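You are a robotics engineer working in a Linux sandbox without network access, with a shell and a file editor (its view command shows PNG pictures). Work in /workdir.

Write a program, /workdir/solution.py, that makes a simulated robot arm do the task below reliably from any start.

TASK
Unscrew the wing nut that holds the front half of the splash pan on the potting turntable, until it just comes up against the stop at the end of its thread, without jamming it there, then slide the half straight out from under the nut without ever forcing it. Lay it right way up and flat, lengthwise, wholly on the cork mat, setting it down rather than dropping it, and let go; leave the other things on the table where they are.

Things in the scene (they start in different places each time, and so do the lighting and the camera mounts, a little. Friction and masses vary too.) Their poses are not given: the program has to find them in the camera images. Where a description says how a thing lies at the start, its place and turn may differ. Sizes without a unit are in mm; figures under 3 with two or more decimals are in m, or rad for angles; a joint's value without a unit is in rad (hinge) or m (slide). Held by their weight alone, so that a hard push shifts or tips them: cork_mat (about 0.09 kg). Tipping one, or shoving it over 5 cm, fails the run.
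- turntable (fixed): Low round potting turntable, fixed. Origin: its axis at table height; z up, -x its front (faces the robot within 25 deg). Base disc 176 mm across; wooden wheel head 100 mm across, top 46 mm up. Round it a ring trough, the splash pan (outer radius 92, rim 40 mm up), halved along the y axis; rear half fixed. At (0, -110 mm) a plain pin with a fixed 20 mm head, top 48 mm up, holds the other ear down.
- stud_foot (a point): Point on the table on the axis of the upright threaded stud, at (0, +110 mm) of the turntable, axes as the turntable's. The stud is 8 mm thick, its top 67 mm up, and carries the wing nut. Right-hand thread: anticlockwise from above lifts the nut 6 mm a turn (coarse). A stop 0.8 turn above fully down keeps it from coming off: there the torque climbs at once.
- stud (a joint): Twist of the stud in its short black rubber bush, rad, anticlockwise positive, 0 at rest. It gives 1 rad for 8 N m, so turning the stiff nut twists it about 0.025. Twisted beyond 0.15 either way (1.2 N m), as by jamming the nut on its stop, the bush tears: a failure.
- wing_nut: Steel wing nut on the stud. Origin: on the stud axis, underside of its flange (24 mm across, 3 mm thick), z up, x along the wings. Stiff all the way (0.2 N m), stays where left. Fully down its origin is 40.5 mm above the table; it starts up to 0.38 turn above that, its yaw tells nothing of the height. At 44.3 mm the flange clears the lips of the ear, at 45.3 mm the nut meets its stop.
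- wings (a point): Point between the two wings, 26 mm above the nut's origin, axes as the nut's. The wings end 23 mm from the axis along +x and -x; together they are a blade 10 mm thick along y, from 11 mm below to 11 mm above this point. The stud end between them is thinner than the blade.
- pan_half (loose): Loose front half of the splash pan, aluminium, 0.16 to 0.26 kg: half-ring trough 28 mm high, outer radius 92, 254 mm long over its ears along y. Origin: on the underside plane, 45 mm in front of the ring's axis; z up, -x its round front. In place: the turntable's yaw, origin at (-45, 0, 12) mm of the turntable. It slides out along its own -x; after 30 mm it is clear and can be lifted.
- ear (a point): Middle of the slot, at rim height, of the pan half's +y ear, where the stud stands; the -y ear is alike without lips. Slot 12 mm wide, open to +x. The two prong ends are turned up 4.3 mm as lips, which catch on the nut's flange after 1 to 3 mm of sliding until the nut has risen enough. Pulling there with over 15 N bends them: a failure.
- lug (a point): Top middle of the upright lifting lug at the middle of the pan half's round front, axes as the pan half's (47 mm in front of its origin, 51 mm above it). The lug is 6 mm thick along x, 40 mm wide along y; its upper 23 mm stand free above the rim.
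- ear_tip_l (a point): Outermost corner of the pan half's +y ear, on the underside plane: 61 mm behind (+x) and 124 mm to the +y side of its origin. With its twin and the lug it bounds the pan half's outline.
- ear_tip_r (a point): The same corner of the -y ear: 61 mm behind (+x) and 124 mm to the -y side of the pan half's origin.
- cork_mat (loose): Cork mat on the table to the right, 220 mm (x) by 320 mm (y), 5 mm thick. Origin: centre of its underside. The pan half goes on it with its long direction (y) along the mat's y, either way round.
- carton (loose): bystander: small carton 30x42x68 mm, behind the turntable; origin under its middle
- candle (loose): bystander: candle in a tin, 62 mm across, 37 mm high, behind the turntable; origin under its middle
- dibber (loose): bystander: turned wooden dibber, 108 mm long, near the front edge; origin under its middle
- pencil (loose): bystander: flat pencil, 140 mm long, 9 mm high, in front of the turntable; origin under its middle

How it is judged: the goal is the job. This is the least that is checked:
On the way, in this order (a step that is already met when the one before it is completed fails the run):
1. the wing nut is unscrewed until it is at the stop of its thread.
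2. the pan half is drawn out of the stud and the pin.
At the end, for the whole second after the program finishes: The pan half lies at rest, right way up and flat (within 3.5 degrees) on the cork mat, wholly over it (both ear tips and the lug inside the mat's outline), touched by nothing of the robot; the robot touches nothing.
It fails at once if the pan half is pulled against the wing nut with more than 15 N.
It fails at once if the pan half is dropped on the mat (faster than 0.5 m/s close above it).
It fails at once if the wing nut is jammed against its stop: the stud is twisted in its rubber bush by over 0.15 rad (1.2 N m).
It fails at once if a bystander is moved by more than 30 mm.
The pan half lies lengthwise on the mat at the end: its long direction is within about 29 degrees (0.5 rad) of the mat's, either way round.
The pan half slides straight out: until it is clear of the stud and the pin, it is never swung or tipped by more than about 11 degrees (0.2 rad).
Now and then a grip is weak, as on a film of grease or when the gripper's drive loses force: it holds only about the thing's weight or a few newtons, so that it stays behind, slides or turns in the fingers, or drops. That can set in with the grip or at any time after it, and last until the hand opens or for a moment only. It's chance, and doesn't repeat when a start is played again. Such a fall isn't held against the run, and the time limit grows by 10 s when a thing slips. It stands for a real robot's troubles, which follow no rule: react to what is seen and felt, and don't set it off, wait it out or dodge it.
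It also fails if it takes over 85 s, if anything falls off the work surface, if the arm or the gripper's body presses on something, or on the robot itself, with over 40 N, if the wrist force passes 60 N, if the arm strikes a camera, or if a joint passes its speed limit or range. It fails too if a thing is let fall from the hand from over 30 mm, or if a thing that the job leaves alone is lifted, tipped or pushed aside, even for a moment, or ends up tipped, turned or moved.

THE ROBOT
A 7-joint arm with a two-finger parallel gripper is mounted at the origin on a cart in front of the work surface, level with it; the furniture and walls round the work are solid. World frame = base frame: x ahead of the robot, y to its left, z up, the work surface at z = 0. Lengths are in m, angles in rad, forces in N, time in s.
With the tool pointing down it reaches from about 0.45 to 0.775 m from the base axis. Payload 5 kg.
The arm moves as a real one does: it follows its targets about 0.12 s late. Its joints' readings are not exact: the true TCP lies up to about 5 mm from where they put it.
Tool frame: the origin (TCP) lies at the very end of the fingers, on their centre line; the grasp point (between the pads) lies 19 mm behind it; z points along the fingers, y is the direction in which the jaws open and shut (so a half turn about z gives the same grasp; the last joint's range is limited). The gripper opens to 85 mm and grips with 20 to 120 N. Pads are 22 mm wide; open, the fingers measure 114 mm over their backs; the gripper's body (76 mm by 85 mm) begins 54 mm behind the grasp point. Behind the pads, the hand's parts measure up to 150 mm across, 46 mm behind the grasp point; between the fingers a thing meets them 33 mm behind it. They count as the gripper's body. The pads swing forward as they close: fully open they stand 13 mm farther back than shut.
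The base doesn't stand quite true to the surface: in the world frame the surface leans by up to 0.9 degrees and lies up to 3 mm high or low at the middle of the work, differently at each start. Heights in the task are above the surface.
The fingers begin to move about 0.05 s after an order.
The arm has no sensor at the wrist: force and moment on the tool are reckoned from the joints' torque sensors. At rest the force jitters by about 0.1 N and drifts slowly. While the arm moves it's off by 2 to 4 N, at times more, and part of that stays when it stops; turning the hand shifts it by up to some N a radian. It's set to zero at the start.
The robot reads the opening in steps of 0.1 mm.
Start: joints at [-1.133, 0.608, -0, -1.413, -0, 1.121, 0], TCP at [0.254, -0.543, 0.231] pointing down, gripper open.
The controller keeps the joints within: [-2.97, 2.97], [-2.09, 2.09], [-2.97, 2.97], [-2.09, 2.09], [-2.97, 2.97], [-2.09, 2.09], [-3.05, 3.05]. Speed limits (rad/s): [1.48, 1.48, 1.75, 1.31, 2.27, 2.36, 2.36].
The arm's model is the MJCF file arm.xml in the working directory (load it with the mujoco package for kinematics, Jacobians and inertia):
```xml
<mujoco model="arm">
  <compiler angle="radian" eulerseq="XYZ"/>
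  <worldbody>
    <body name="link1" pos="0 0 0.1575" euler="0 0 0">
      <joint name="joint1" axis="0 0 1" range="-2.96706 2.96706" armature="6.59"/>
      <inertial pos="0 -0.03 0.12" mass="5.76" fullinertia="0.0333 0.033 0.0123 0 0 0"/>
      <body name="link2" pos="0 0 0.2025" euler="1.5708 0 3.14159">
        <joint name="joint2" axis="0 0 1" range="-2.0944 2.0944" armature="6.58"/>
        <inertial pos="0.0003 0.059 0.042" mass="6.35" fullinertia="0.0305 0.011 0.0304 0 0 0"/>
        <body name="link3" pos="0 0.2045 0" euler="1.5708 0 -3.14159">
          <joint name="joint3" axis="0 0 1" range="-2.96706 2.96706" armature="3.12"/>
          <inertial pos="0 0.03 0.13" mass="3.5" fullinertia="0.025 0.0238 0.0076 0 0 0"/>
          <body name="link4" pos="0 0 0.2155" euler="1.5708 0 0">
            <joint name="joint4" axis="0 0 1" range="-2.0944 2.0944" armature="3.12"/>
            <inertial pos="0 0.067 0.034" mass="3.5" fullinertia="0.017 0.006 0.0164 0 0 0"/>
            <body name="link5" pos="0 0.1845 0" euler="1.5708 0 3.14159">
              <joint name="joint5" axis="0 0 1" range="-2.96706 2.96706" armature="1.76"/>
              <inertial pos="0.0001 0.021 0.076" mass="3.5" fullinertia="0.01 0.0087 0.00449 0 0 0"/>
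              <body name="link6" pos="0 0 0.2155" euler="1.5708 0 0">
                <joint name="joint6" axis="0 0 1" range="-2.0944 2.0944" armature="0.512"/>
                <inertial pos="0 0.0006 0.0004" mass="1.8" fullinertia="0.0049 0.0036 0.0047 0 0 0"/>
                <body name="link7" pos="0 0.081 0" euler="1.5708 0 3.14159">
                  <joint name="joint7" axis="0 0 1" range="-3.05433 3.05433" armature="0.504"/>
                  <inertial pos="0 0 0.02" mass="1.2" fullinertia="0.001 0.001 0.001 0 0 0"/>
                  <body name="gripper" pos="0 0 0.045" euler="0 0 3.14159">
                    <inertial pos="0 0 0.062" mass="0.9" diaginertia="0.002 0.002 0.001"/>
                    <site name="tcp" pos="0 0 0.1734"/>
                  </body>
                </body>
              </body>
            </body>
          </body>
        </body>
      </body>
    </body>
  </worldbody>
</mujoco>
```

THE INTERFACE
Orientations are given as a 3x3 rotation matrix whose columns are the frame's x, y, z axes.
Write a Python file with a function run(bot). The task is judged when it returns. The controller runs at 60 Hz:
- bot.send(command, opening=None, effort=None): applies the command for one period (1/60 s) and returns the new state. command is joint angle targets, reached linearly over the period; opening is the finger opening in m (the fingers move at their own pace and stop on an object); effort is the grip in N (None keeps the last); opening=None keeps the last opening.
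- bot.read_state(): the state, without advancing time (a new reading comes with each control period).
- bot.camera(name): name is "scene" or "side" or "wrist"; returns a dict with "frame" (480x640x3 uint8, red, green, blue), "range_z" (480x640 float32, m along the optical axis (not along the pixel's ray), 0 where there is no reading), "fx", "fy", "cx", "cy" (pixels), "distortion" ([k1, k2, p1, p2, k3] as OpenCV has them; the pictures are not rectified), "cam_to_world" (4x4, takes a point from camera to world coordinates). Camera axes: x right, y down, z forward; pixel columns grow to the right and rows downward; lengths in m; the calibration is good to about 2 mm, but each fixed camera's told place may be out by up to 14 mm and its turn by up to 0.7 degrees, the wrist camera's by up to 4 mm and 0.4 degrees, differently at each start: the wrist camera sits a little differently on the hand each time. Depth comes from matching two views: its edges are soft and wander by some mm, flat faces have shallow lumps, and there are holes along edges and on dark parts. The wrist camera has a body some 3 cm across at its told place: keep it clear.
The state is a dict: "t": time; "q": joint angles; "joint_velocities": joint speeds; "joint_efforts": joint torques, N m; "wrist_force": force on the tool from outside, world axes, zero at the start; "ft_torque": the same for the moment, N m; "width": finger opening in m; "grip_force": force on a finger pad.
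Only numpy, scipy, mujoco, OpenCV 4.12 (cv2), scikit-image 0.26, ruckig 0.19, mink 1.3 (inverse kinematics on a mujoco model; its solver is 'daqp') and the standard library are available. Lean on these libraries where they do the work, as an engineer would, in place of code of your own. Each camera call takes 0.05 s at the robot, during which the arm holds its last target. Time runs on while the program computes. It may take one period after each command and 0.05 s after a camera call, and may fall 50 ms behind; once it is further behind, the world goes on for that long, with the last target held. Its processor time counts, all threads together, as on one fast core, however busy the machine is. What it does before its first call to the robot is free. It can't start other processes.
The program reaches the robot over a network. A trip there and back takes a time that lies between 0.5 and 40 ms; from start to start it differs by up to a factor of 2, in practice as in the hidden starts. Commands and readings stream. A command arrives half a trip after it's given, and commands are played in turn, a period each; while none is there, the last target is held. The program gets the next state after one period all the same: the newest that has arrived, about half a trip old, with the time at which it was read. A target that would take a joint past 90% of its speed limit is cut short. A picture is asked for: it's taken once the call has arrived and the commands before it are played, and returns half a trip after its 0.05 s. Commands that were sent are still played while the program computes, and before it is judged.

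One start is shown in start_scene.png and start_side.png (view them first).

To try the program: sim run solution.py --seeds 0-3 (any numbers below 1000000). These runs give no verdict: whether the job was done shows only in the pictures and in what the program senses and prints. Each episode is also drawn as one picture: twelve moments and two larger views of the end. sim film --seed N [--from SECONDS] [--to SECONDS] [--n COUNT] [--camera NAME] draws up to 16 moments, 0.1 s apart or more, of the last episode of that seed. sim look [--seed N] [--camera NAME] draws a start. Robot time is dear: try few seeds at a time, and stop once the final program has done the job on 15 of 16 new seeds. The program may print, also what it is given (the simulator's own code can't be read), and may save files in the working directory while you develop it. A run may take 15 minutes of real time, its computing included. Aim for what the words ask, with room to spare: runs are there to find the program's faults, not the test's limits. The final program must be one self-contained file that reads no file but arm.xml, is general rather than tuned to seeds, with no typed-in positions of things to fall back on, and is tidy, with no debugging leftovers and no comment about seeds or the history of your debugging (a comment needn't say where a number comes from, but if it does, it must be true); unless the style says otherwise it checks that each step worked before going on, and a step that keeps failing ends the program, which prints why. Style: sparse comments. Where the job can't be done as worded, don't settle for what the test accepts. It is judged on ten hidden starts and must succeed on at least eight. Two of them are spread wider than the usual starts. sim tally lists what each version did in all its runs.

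View /workdir/start_scene.png

View /workdir/start_side.png

```bash
cd /workdir; ls -la; sim --help; sim run --help; sim look --help; sim film --help; nproc; python -V
```

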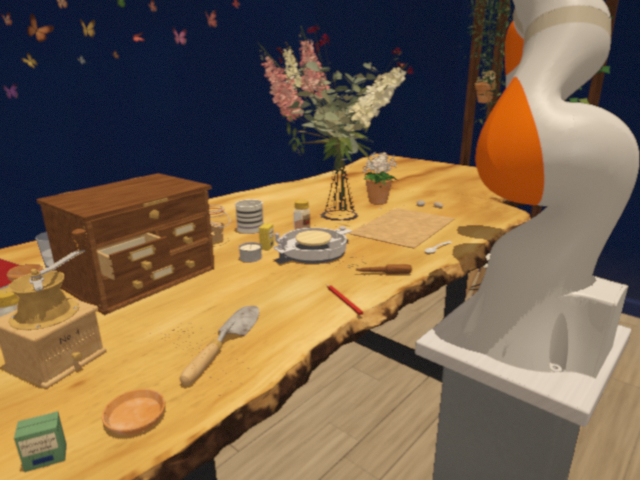

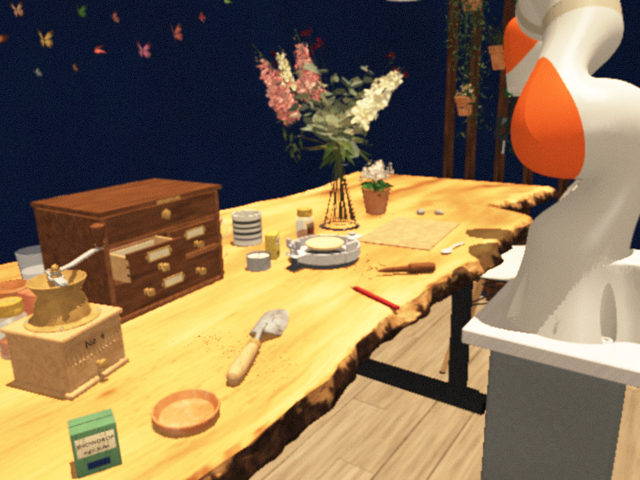

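```text
total 948
drwxr-xr-x  3 agent agent   4096 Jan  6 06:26 .
drwxr-xr-x 23 root  root    4096 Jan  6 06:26 ..
-rw-r--r--  1 agent agent   2247 Jan  1  1970 arm.xml
drwxr-xr-x  2 agent agent   4096 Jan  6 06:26 pics
-rw-r--r--  1 agent agent 430319 Jan  1  1970 start_scene.png
-rw-r--r--  1 agent agent 519436 Jan  1  1970 start_side.png
usage: sim [-h] {run,look,film,tally} ...

positional arguments:
  {run,look,film,tally}

options:
  -h, --help            show this help message and exit
usage: sim run [-h] [--seeds SEEDS] [--film] program

positional arguments:
  program

options:
  -h, --help     show this help message and exit
  --seeds SEEDS
  --film
usage: sim look [-h] [--seed SEED] [--camera CAMERA]

options:
  -h, --help       show this help message and exit
  --seed SEED
  --camera CAMERA
usage: sim film [-h] [--seed SEED] [--from START] [--to STOP] [--n N]
                [--camera CAMERA]

options:
  -h, --help       show this help message and exit
  --seed SEED
  --from START
  --to STOP
  --n N
  --camera CAMERA
4
Python 3.13.15
```

```bash
cd /workdir; mkdir -p d; cat > probe.py <<'E'
import numpy as np, pickle, time
def run(bot):
    s=bot.read_state(); print(s)
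    out={'s':s}
    for n in ['scene','side','wrist']:
        c=bot.camera(n); out[n]=c
        print(n,{k:v for k,v in c.items() if k not in('frame','range_z')})
    pickle.dump(out,open('d/p%d.pkl'%int(time.time()*10),'wb'))
E
sim run probe.py --seeds 0-1; ls d pics; sim look --seed 0 --camera wrist
```

```text
seed 0: ran (1.57 s)
  peaks (forces smoothed over 0.04 s; joint_speed as a share of its limit): {'wrist_N': 0.02, 'joint_speed': 0.0}
  printed:
    {'t': 0.0, 'q': array([-1.13302250e+00,  6.07787609e-01,  4.32020601e-05, -1.41319098e+00,
            4.29798903e-08,  1.12054247e+00,  4.24508195e-05]), 'joint_velocities': array([-0.00301548, -0.00143581, -0.00250417, -0.00011618,  0.00136886,
            0.00470061,  0.00033136]), 'joint_efforts': array([-1.90046600e-01, -5.79233341e+01, -5.13423269e-01,  2.39599858e+01,
           -6.49031545e-01, -4.99806399e-03,  1.31605082e-02]), 'wrist_force': array([0., 0., 0.]), 'ft_torque': array([-0.00175252, -0.0011336 , -0.00263607]), 'grip_force': 0.0, 'width': 0.085351}
    scene {'fx': 468.87021889214736, 'fy': 468.87021889214736, 'cx': 309.04404188125073, 'cy': 238.46468446290373, 'distortion': array([-0.00435071,  0.        ,  0.        ,  0.        ,  0.        ]), 'cam_to_world': array([[-0.7680332 , -0.20309738,  0.60735201, -0.21054102],
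           [-0.63967758,  0.28863806, -0.7123908 ,  0.84804395],
           [-0.0306202 , -0.93564925, -0.35160046,  0.50367493],
           [ 0.        ,  0.        ,  0.        ,  1.        ]])}
    side {'fx': 520.0459120080527, 'fy': 520.0459120080527, 'cx': 321.1614878897781, 'cy': 234.84370712315356, 'distortion': array([-0.01951605,  0.        ,  0.        ,  0.        ,  0.        ]), 'cam_to_world': array([[-0.81472388, -0.14275909,  0.56200074, -0.18076328],
           [-0.57959337,  0.22927955, -0.7819862 ,  1.01058755],
           [-0.01721964, -0.96283474, -0.26954174,  0.41772591],
           [ 0.        ,  0.        ,  0.        ,  1.        ]])}
    wrist {'fx': 536.0311177029405, 'fy': 536.0311177029405, 'cx': 325.7450562815302, 'cy': 242.4122302754103, 'distortion': array([0.04829092, 0.        , 0.        , 0.        , 0.        ]), 'cam_to_world': array([[-9.05921360e-01, -4.01840817e-01, -1.33530698e-01,
             2.67625483e-01],
           [-4.23445967e-01,  8.59735220e-01,  2.85567618e-01,
            -6.26222853e-01],
           [ 4.83193522e-05,  3.15244840e-01, -9.49010373e-01,
             3.74740923e-01],
           [ 0.00000000e+00,  0.00000000e+00,  0.00000000e+00,
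             1.00000000e+00]])}
seed 1: ran (1.57 s)
  peaks (forces smoothed over 0.04 s; joint_speed as a share of its limit): {'wrist_N': 0.03, 'joint_speed': 0.0}
  printed:
    {'t': 0.0, 'q': array([-1.13299524e+00,  6.07812545e-01,  5.02676203e-06, -1.41321823e+00,
            7.75141811e-06,  1.12061465e+00, -1.14308645e-05]), 'joint_velocities': array([-0.002807  ,  0.00025182,  0.00335079,  0.00253429,  0.00149557,
            0.00185767,  0.00127548]), 'joint_efforts': array([ 6.77310131e-01, -5.80179876e+01, -9.44917402e-02,  2.39312632e+01,
           -5.97731388e-01,  8.95964616e-03,  1.29339765e-02]), 'wrist_force': array([0., 0., 0.]), 'ft_torque': array([ 0.0026013 , -0.00595166,  0.00176086]), 'grip_force': 0.0, 'width': 0.085351}
    scene {'fx': 468.87021889214736, 'fy': 468.87021889214736, 'cx': 309.04404188125073, 'cy': 238.46468446290373, 'distortion': array([-0.00435071,  0.        ,  0.        ,  0.        ,  0.        ]), 'cam_to_world': array([[-0.74374555, -0.23653133,  0.62521636, -0.18492085],
           [-0.66845987,  0.26038104, -0.69668007,  0.87334318],
           [ 0.00199218, -0.93608474, -0.35176894,  0.49716174],
           [ 0.        ,  0.        ,  0.        ,  1.        ]])}
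    side {'fx': 520.0459120080527, 'fy': 520.0459120080527, 'cx': 321.1614878897781, 'cy': 234.84370712315356, 'distortion': array([-0.01951605,  0.        ,  0.        ,  0.        ,  0.        ]), 'cam_to_world': array([[-0.82641435, -0.16632384,  0.53793653, -0.15766338],
           [-0.5630254 ,  0.23313888, -0.79287368,  1.01855536],
           [ 0.00645987, -0.95811411, -0.28631386,  0.43856177],
           [ 0.        ,  0.        ,  0.        ,  1.        ]])}
    wrist {'fx': 536.0311177029405, 'fy': 536.0311177029405, 'cx': 325.7450562815302, 'cy': 242.4122302754103, 'distortion': array([0.04829092, 0.        , 0.        , 0.        , 0.        ]), 'cam_to_world': array([[-9.05921344e-01, -4.01840867e-01, -1.33530654e-01,
             2.67622447e-01],
           [-4.23446001e-01,  8.59735167e-01,  2.85567728e-01,
            -6.26223858e-01],
           [ 4.82157816e-05,  3.15244922e-01, -9.49010346e-01,
             3.74740804e-01],
           [ 0.00000000e+00,  0.00000000e+00,  0.00000000e+00,
             1.00000000e+00]])}
2 run
d:
p17992168352.pkl
p17992168353.pkl

pics:
picture: /workdir/pics/look_1.png
```

```bash
cd /workdir; cat > v1.py <<'E'
import pickle,glob,numpy as np,cv2,mujoco
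np.set_printoptions(precision=4,suppress=True)
m=mujoco.MjModel.from_xml_path('arm.xml');d=mujoco.MjData(m)
def cloud(c):
    K=np.array([[c['fx'],0,c['cx']],[0,c['fy'],c['cy']],[0,0,1]])
    u,v=np.meshgrid(np.arange(640.),np.arange(480.))
    n=cv2.undistortPoints(np.stack([u,v],-1).reshape(-1,1,2),K,c['distortion']).reshape(480,640,2)
    z=c['range_z'][...,None]
    P=np.concatenate([n*z,z],-1); T=c['cam_to_world']
    return P@T[:3,:3].T+T[:3,3]
rows=[]
for f in sorted(glob.glob('d/p*.pkl')):
    o=pickle.load(open(f,'rb'))
    d.qpos[:]=o['s']['q'];mujoco.mj_kinematics(m,d)
    T=np.eye(4);T[:3,:3]=d.site_xmat[0].reshape(3,3);T[:3,3]=d.site_xpos[0]
    print(T);print(np.linalg.inv(T)@o['wrist']['cam_to_world'])
    r=[]
    for n in ['scene','side']:
        P=cloud(o[n]);ok=(o[n]['range_z']>0)&(P[...,2]>-.05)
        p=P[ok];col=o[n]['frame'][ok]
        i=((1.2-p[:,0])/.003).astype(int);j=((.7-p[:,1])/.003).astype(int)
        k=(i>=0)&(i<334)&(j>=0)&(j<470);s=np.argsort(p[k,2])
        im=np.zeros((334,470,3),np.uint8);im[i[k][s],j[k][s]]=col[k][s][:,::-1]
        h=np.zeros((334,470),np.uint8);h[i[k][s],j[k][s]]=np.clip((p[k,2][s]+.02)*2000,1,255)
        r+=[im]
        if n=='scene': r+=[cv2.applyColorMap(h,cv2.COLORMAP_JET)]
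    rows.append(np.hstack(r))
cv2.imwrite('d/a.png',np.vstack(rows))
E
python v1.py
```

View /workdir/d/a.png

View /workdir/pics/look_1.png

```text
[[ 0.4239 -0.9057  0.0001  0.2544]
 [-0.9057 -0.4239 -0.0001 -0.5434]
 [ 0.0001 -0.     -1.      0.2313]
 [ 0.      0.      0.      1.    ]]
[[-0.0005 -0.949  -0.3153  0.0806]
 [ 1.     -0.0005 -0.0001  0.0231]
 [-0.0001 -0.3153  0.949  -0.1434]
 [ 0.      0.      0.      1.    ]]
[[ 0.424  -0.9057 -0.      0.2544]
 [-0.9057 -0.424   0.0001 -0.5434]
 [-0.0001 -0.     -1.      0.2313]
 [ 0.      0.      0.      1.    ]]
[[-0.0006 -0.949  -0.3152  0.0806]
 [ 1.     -0.0006 -0.0001  0.0231]
 [-0.0001 -0.3152  0.949  -0.1434]
 [ 0.      0.      0.      1.    ]]
```

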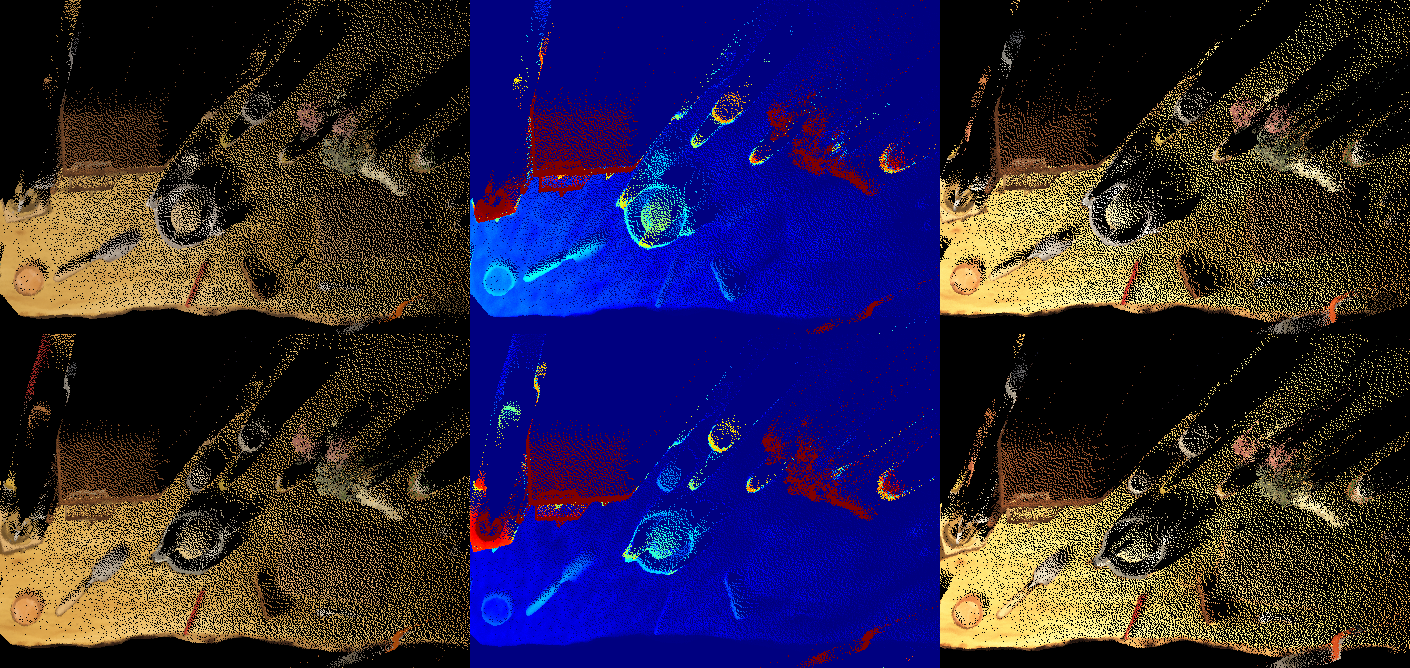

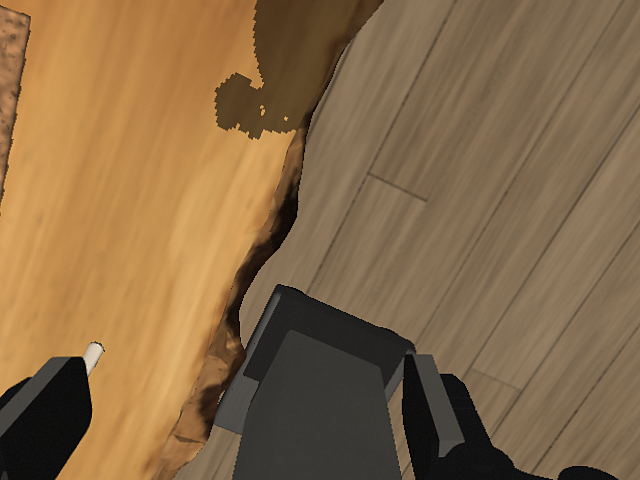

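```bash
cd /workdir; cat > v2.py <<'E'
exec(open('v1.py').read().split('rows=[]')[0])
for f in sorted(glob.glob('d/p*.pkl')):
    o=pickle.load(open(f,'rb'))
    P=np.vstack([cloud(o[n])[o[n]['range_z']>0] for n in ['scene','side']])
    print('     '+' '.join('%4d'%(y*100) for y in np.arange(.55,-.65,-.05)))
    for x in np.arange(.9,.35,-.04):
        print('%.2f'%x,' '.join('%4d'%(1000*max(np.sort(np.r_[0,0,0,P[(abs(P[:,0]-x)<.02)&(abs(P[:,1]-y)<.025),2]])[-3],0)) for y in np.arange(.55,-.65,-.05)))
E
python v2.py
cat > probe.py <<'E'
import numpy as np, pickle, time, mujoco
from scipy.spatial.transform import Rotation as Ro
m=mujoco.MjModel.from_xml_path('arm.xml');d=mujoco.MjData(m)
def ik(p,yaw,q):
    R=np.array([[np.cos(yaw),np.sin(yaw),0],[np.sin(yaw),-np.cos(yaw),0],[0,0,-1]])
    q=q.copy();q[0]=np.arctan2(p[1],p[0]);q[6]=q[0]-yaw
    for i in range(50):
        d.qpos[:]=q;mujoco.mj_kinematics(m,d);mujoco.mj_comPos(m,d)
        J=np.zeros((6,7));mujoco.mj_jacSite(m,d,J[:3],J[3:],0);J[:,2]=0
        e=np.r_[p-d.site_xpos[0],Ro.from_matrix(R@d.site_xmat[0].reshape(3,3).T).as_rotvec()]
        q+=.7*np.linalg.pinv(J)@e
    return q
def run(bot):
    q=bot.read_state()['q'].copy();out=[]
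    fixed={n:bot.camera(n) for n in ['scene','side']}
    for p,yaw in [((.45,-.28,.27),-.5),((.52,-.05,.27),0),((.55,.12,.27),0),((.55,.12,.16),0),((.53,.2,.14),0),((.53,.2,.14),2.6)]:
        g=ik(np.array(p),yaw,q);n=int(60*max(1.2,abs(g-q).max()*1.2))
        for i in range(n+25):
            u=min(1,(i+1)/n);s=bot.send(q+(g-q)*(3*u*u-2*u**3))
        q=g;print(q.round(2),s['wrist_force'].round(2),s['ft_torque'].round(3),(s['q']-q).round(4))
        out.append((s,bot.camera('wrist')))
    pickle.dump((fixed,out),open('d/w%d.pkl'%int(time.time()*1000),'wb'))
E
sim run probe.py --seeds 0-1
```

```text
       55   50   44   39   34   29   24   19   14    9    4    0   -5  -10  -15  -20  -25  -30  -35  -40  -45  -50  -55  -60  -65
0.90  204  230  233  227  227  226  228  225    0    0   97   76   73   75   66  478  468  505  521  367  362  402  428    0    0
0.86  215  238  237  232  231  231  232  223    0   77   76   64   76   76  439  463  450  523  536  487  457  428   36  427  427
0.82  215  237  236  233  232  232  231  225   52  175   40   42   77   71    0  423  471  500  526  394  363  275  417  427  427
0.78  216  236  234  235  232  232  228  226  185   12   56   57    0    0   57  380  483  489  464  434  288  423  433  429    0
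0.74  217  236  235  235  232  231  229  228  110   22   42   37    0   48   90   84  341  398  383  363  432  435  435  147  139
0.70  214  235  234  233  232  230  230  229   32   26    4    1    0    4   88   50  337  361  361  374  410  441  152  157   81
0.66  224  233  235  231  230  225   53   46   30   29   16    8    0    0    0    0    0    0  244  366  431  446  452    0    0
0.62  227  156  159  158  152    1   68   58   39   37   32   19    0    0    0    0    0    0    0    0  431  450    0    0    0
0.58  102    6    4    4    3    1   68   58   45   43   36   14    0    1    1    0    0    0    0    0    0    0    0    0    0
0.54   17    7    6    7    3    3   34   44   47   48   30    6    2    2    0    0    0    0    0    0    0    0    0    0    0
0.50    6    6    8    7   11   13   30   52   52   46   37    2    0    0    0    0    0    0    0    0    0    0    0    0    0
0.46    7    6    7   24   25   18    2   57   56   30    0    0    0    0    0    0    0    0    0    0    0    0    0    0    0
0.42    9   19   27   29   23    5    1    1    0    3    1    6    6    0    0    0    0    0    0    0    0    0    0    0    0
0.38   28   31   29    6    5    4    3    2    0    5    1    3   15    3    0    0    0    0    0    0    0    0    0    0  263
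       55   50   44   39   34   29   24   19   14    9    4    0   -5  -10  -15  -20  -25  -30  -35  -40  -45  -50  -55  -60  -65
0.90  209  218  218  218  216  216  216  212  185    0   63   72   75   70   65  466  454  502  544  529  412  252  352  346  369
0.86  221  223  221  221  220  221  221  213  202   56   57   74   75   72    2  456  448  536  534  406  396  348  351  427  431
0.82  221  223  222  221  222  223  222  218  205   64    0   35   71   47    0  394  485  524  461  400  370  369  411  417    0
0.78  220  223  221  224  224  224  224  220   53   27   46   51   34    0   60  370  490  485  442  410  433  393  384  445  340
0.74  188  223  224  224  225  224  225  220   27   28   57   56    0    0   91   86  353  377  374  377  447   90  164  339  351
0.70  202  224  224  225  225  225  225  218    6   14   10    0    0    0   71   11  342  361  349  384  429  446  405  157    3
0.66  214  222  148  147  144  109    0   18   28   28   25   15   12    2    0    0    1    0    0  378  447  463  463    1    0
0.62  215  144  147  146  117    0    0   28   34   35   30   31   21    1    3    7    5    0    0    1  441  460  448    1    3
0.58   88    0    0    0    0    0    0   51   44   41   38   35   11    0    5    7    3    1    6    5    5    3    0    0    4
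0.54    0    0    0    3    8    3   64   62   49   43   38   27    5    0    6    5    2    6    6    6    5    0    0    3   12
0.50    0    0    0   17   16    5   51   63   40   44   44    2    0    4    7    5    4    5    4    2    0    0    2    5    7
0.46    0    0   15   19   14    0    0    0   31   48   42    1   11   12    8    7    5    6    4    5    7    4    5    5    4
0.42    2   19   19    0    0    0    0    0    0    3    0    1    8   15   10    3    5    5    7   10    8    5    5    5    3
0.38   15   23   18    0    0    0    1    0    0    4    2    3    0   21   13    3    2    5    7    5    5    3    2    1  300
seed 0: ran (13.67 s)
  peaks (forces smoothed over 0.04 s; joint_speed as a share of its limit): {'wrist_N': 2.3, 'joint_speed': 0.53}
  printed:
    [-0.56  0.42  0.   -1.61 -0.    1.12 -0.06] [-4.61 -0.44 -1.4 ] [-0.116  0.79   0.128] [-0.  0. -0. -0. -0.  0. -0.]
    [-0.1   0.4   0.   -1.63 -0.    1.11 -0.1 ] [-8.03 -3.23  0.36] [-0.54   1.359  0.343] [ 0. -0.  0.  0. -0.  0. -0.]
    [ 0.21  0.49  0.   -1.5  -0.    1.16  0.21] [-8.12 -3.21 -1.64] [-0.614  1.382  0.338] [-0.     -0.      0.     -0.0001  0.      0.     -0.    ]
    [ 0.21  0.62  0.   -1.6  -0.    0.92  0.21] [-7.73 -0.52 -0.02] [-0.088  1.299  0.346] [-0. -0. -0. -0.  0.  0. -0.]
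    [ 0.36  0.66  0.   -1.6  -0.    0.89  0.36] [-7.59 -3.83  0.73] [-0.608  1.286  0.314] [-0.     -0.      0.0001  0.     -0.     -0.     -0.    ]
    [ 0.36  0.66  0.   -1.6  -0.    0.89 -2.24] [  2.41 -12.79  -1.62] [-2.113 -0.459  0.536] [0.     0.     0.     0.     0.     0.     0.0001]
seed 1: ran (13.67 s)
  peaks (forces smoothed over 0.04 s; joint_speed as a share of its limit): {'wrist_N': 2.3, 'joint_speed': 0.53}
  printed:
    [-0.56  0.42  0.   -1.61 -0.    1.12 -0.06] [ 2.69  2.4  -0.08] [ 0.069 -0.076  0.301] [-0.  0.  0.  0. -0. -0. -0.]
    [-0.1   0.4   0.   -1.63 -0.    1.11 -0.1 ] [1.67 4.4  0.13] [ 0.115 -0.056  0.397] [-0.0001 -0.      0.     -0.      0.     -0.      0.    ]
    [ 0.21  0.49  0.   -1.5  -0.    1.16  0.21] [2.26 3.49 0.54] [ 0.082 -0.108  0.333] [-0.     -0.      0.     -0.0001  0.      0.     -0.    ]
    [ 0.21  0.62  0.   -1.6  -0.    0.92  0.21] [3.19 6.23 1.61] [ 0.135 -0.211  0.575] [-0. -0. -0.  0.  0.  0.  0.]
    [ 0.36  0.66  0.   -1.6  -0.    0.89  0.36] [1.77 3.53 0.72] [ 0.093 -0.103  0.342] [ 0.  0.  0.  0. -0. -0. -0.]
    [ 0.36  0.66  0.   -1.6  -0.    0.89 -2.24] [-5.11  3.31  0.34] [0.108 0.149 0.129] [-0.  0. -0.  0.  0. -0.  0.]
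seed 0 drawn, picture: /workdir/pics/film_4_0.png
seed 1 drawn, picture: /workdir/pics/film_4_1.png
2 run
```

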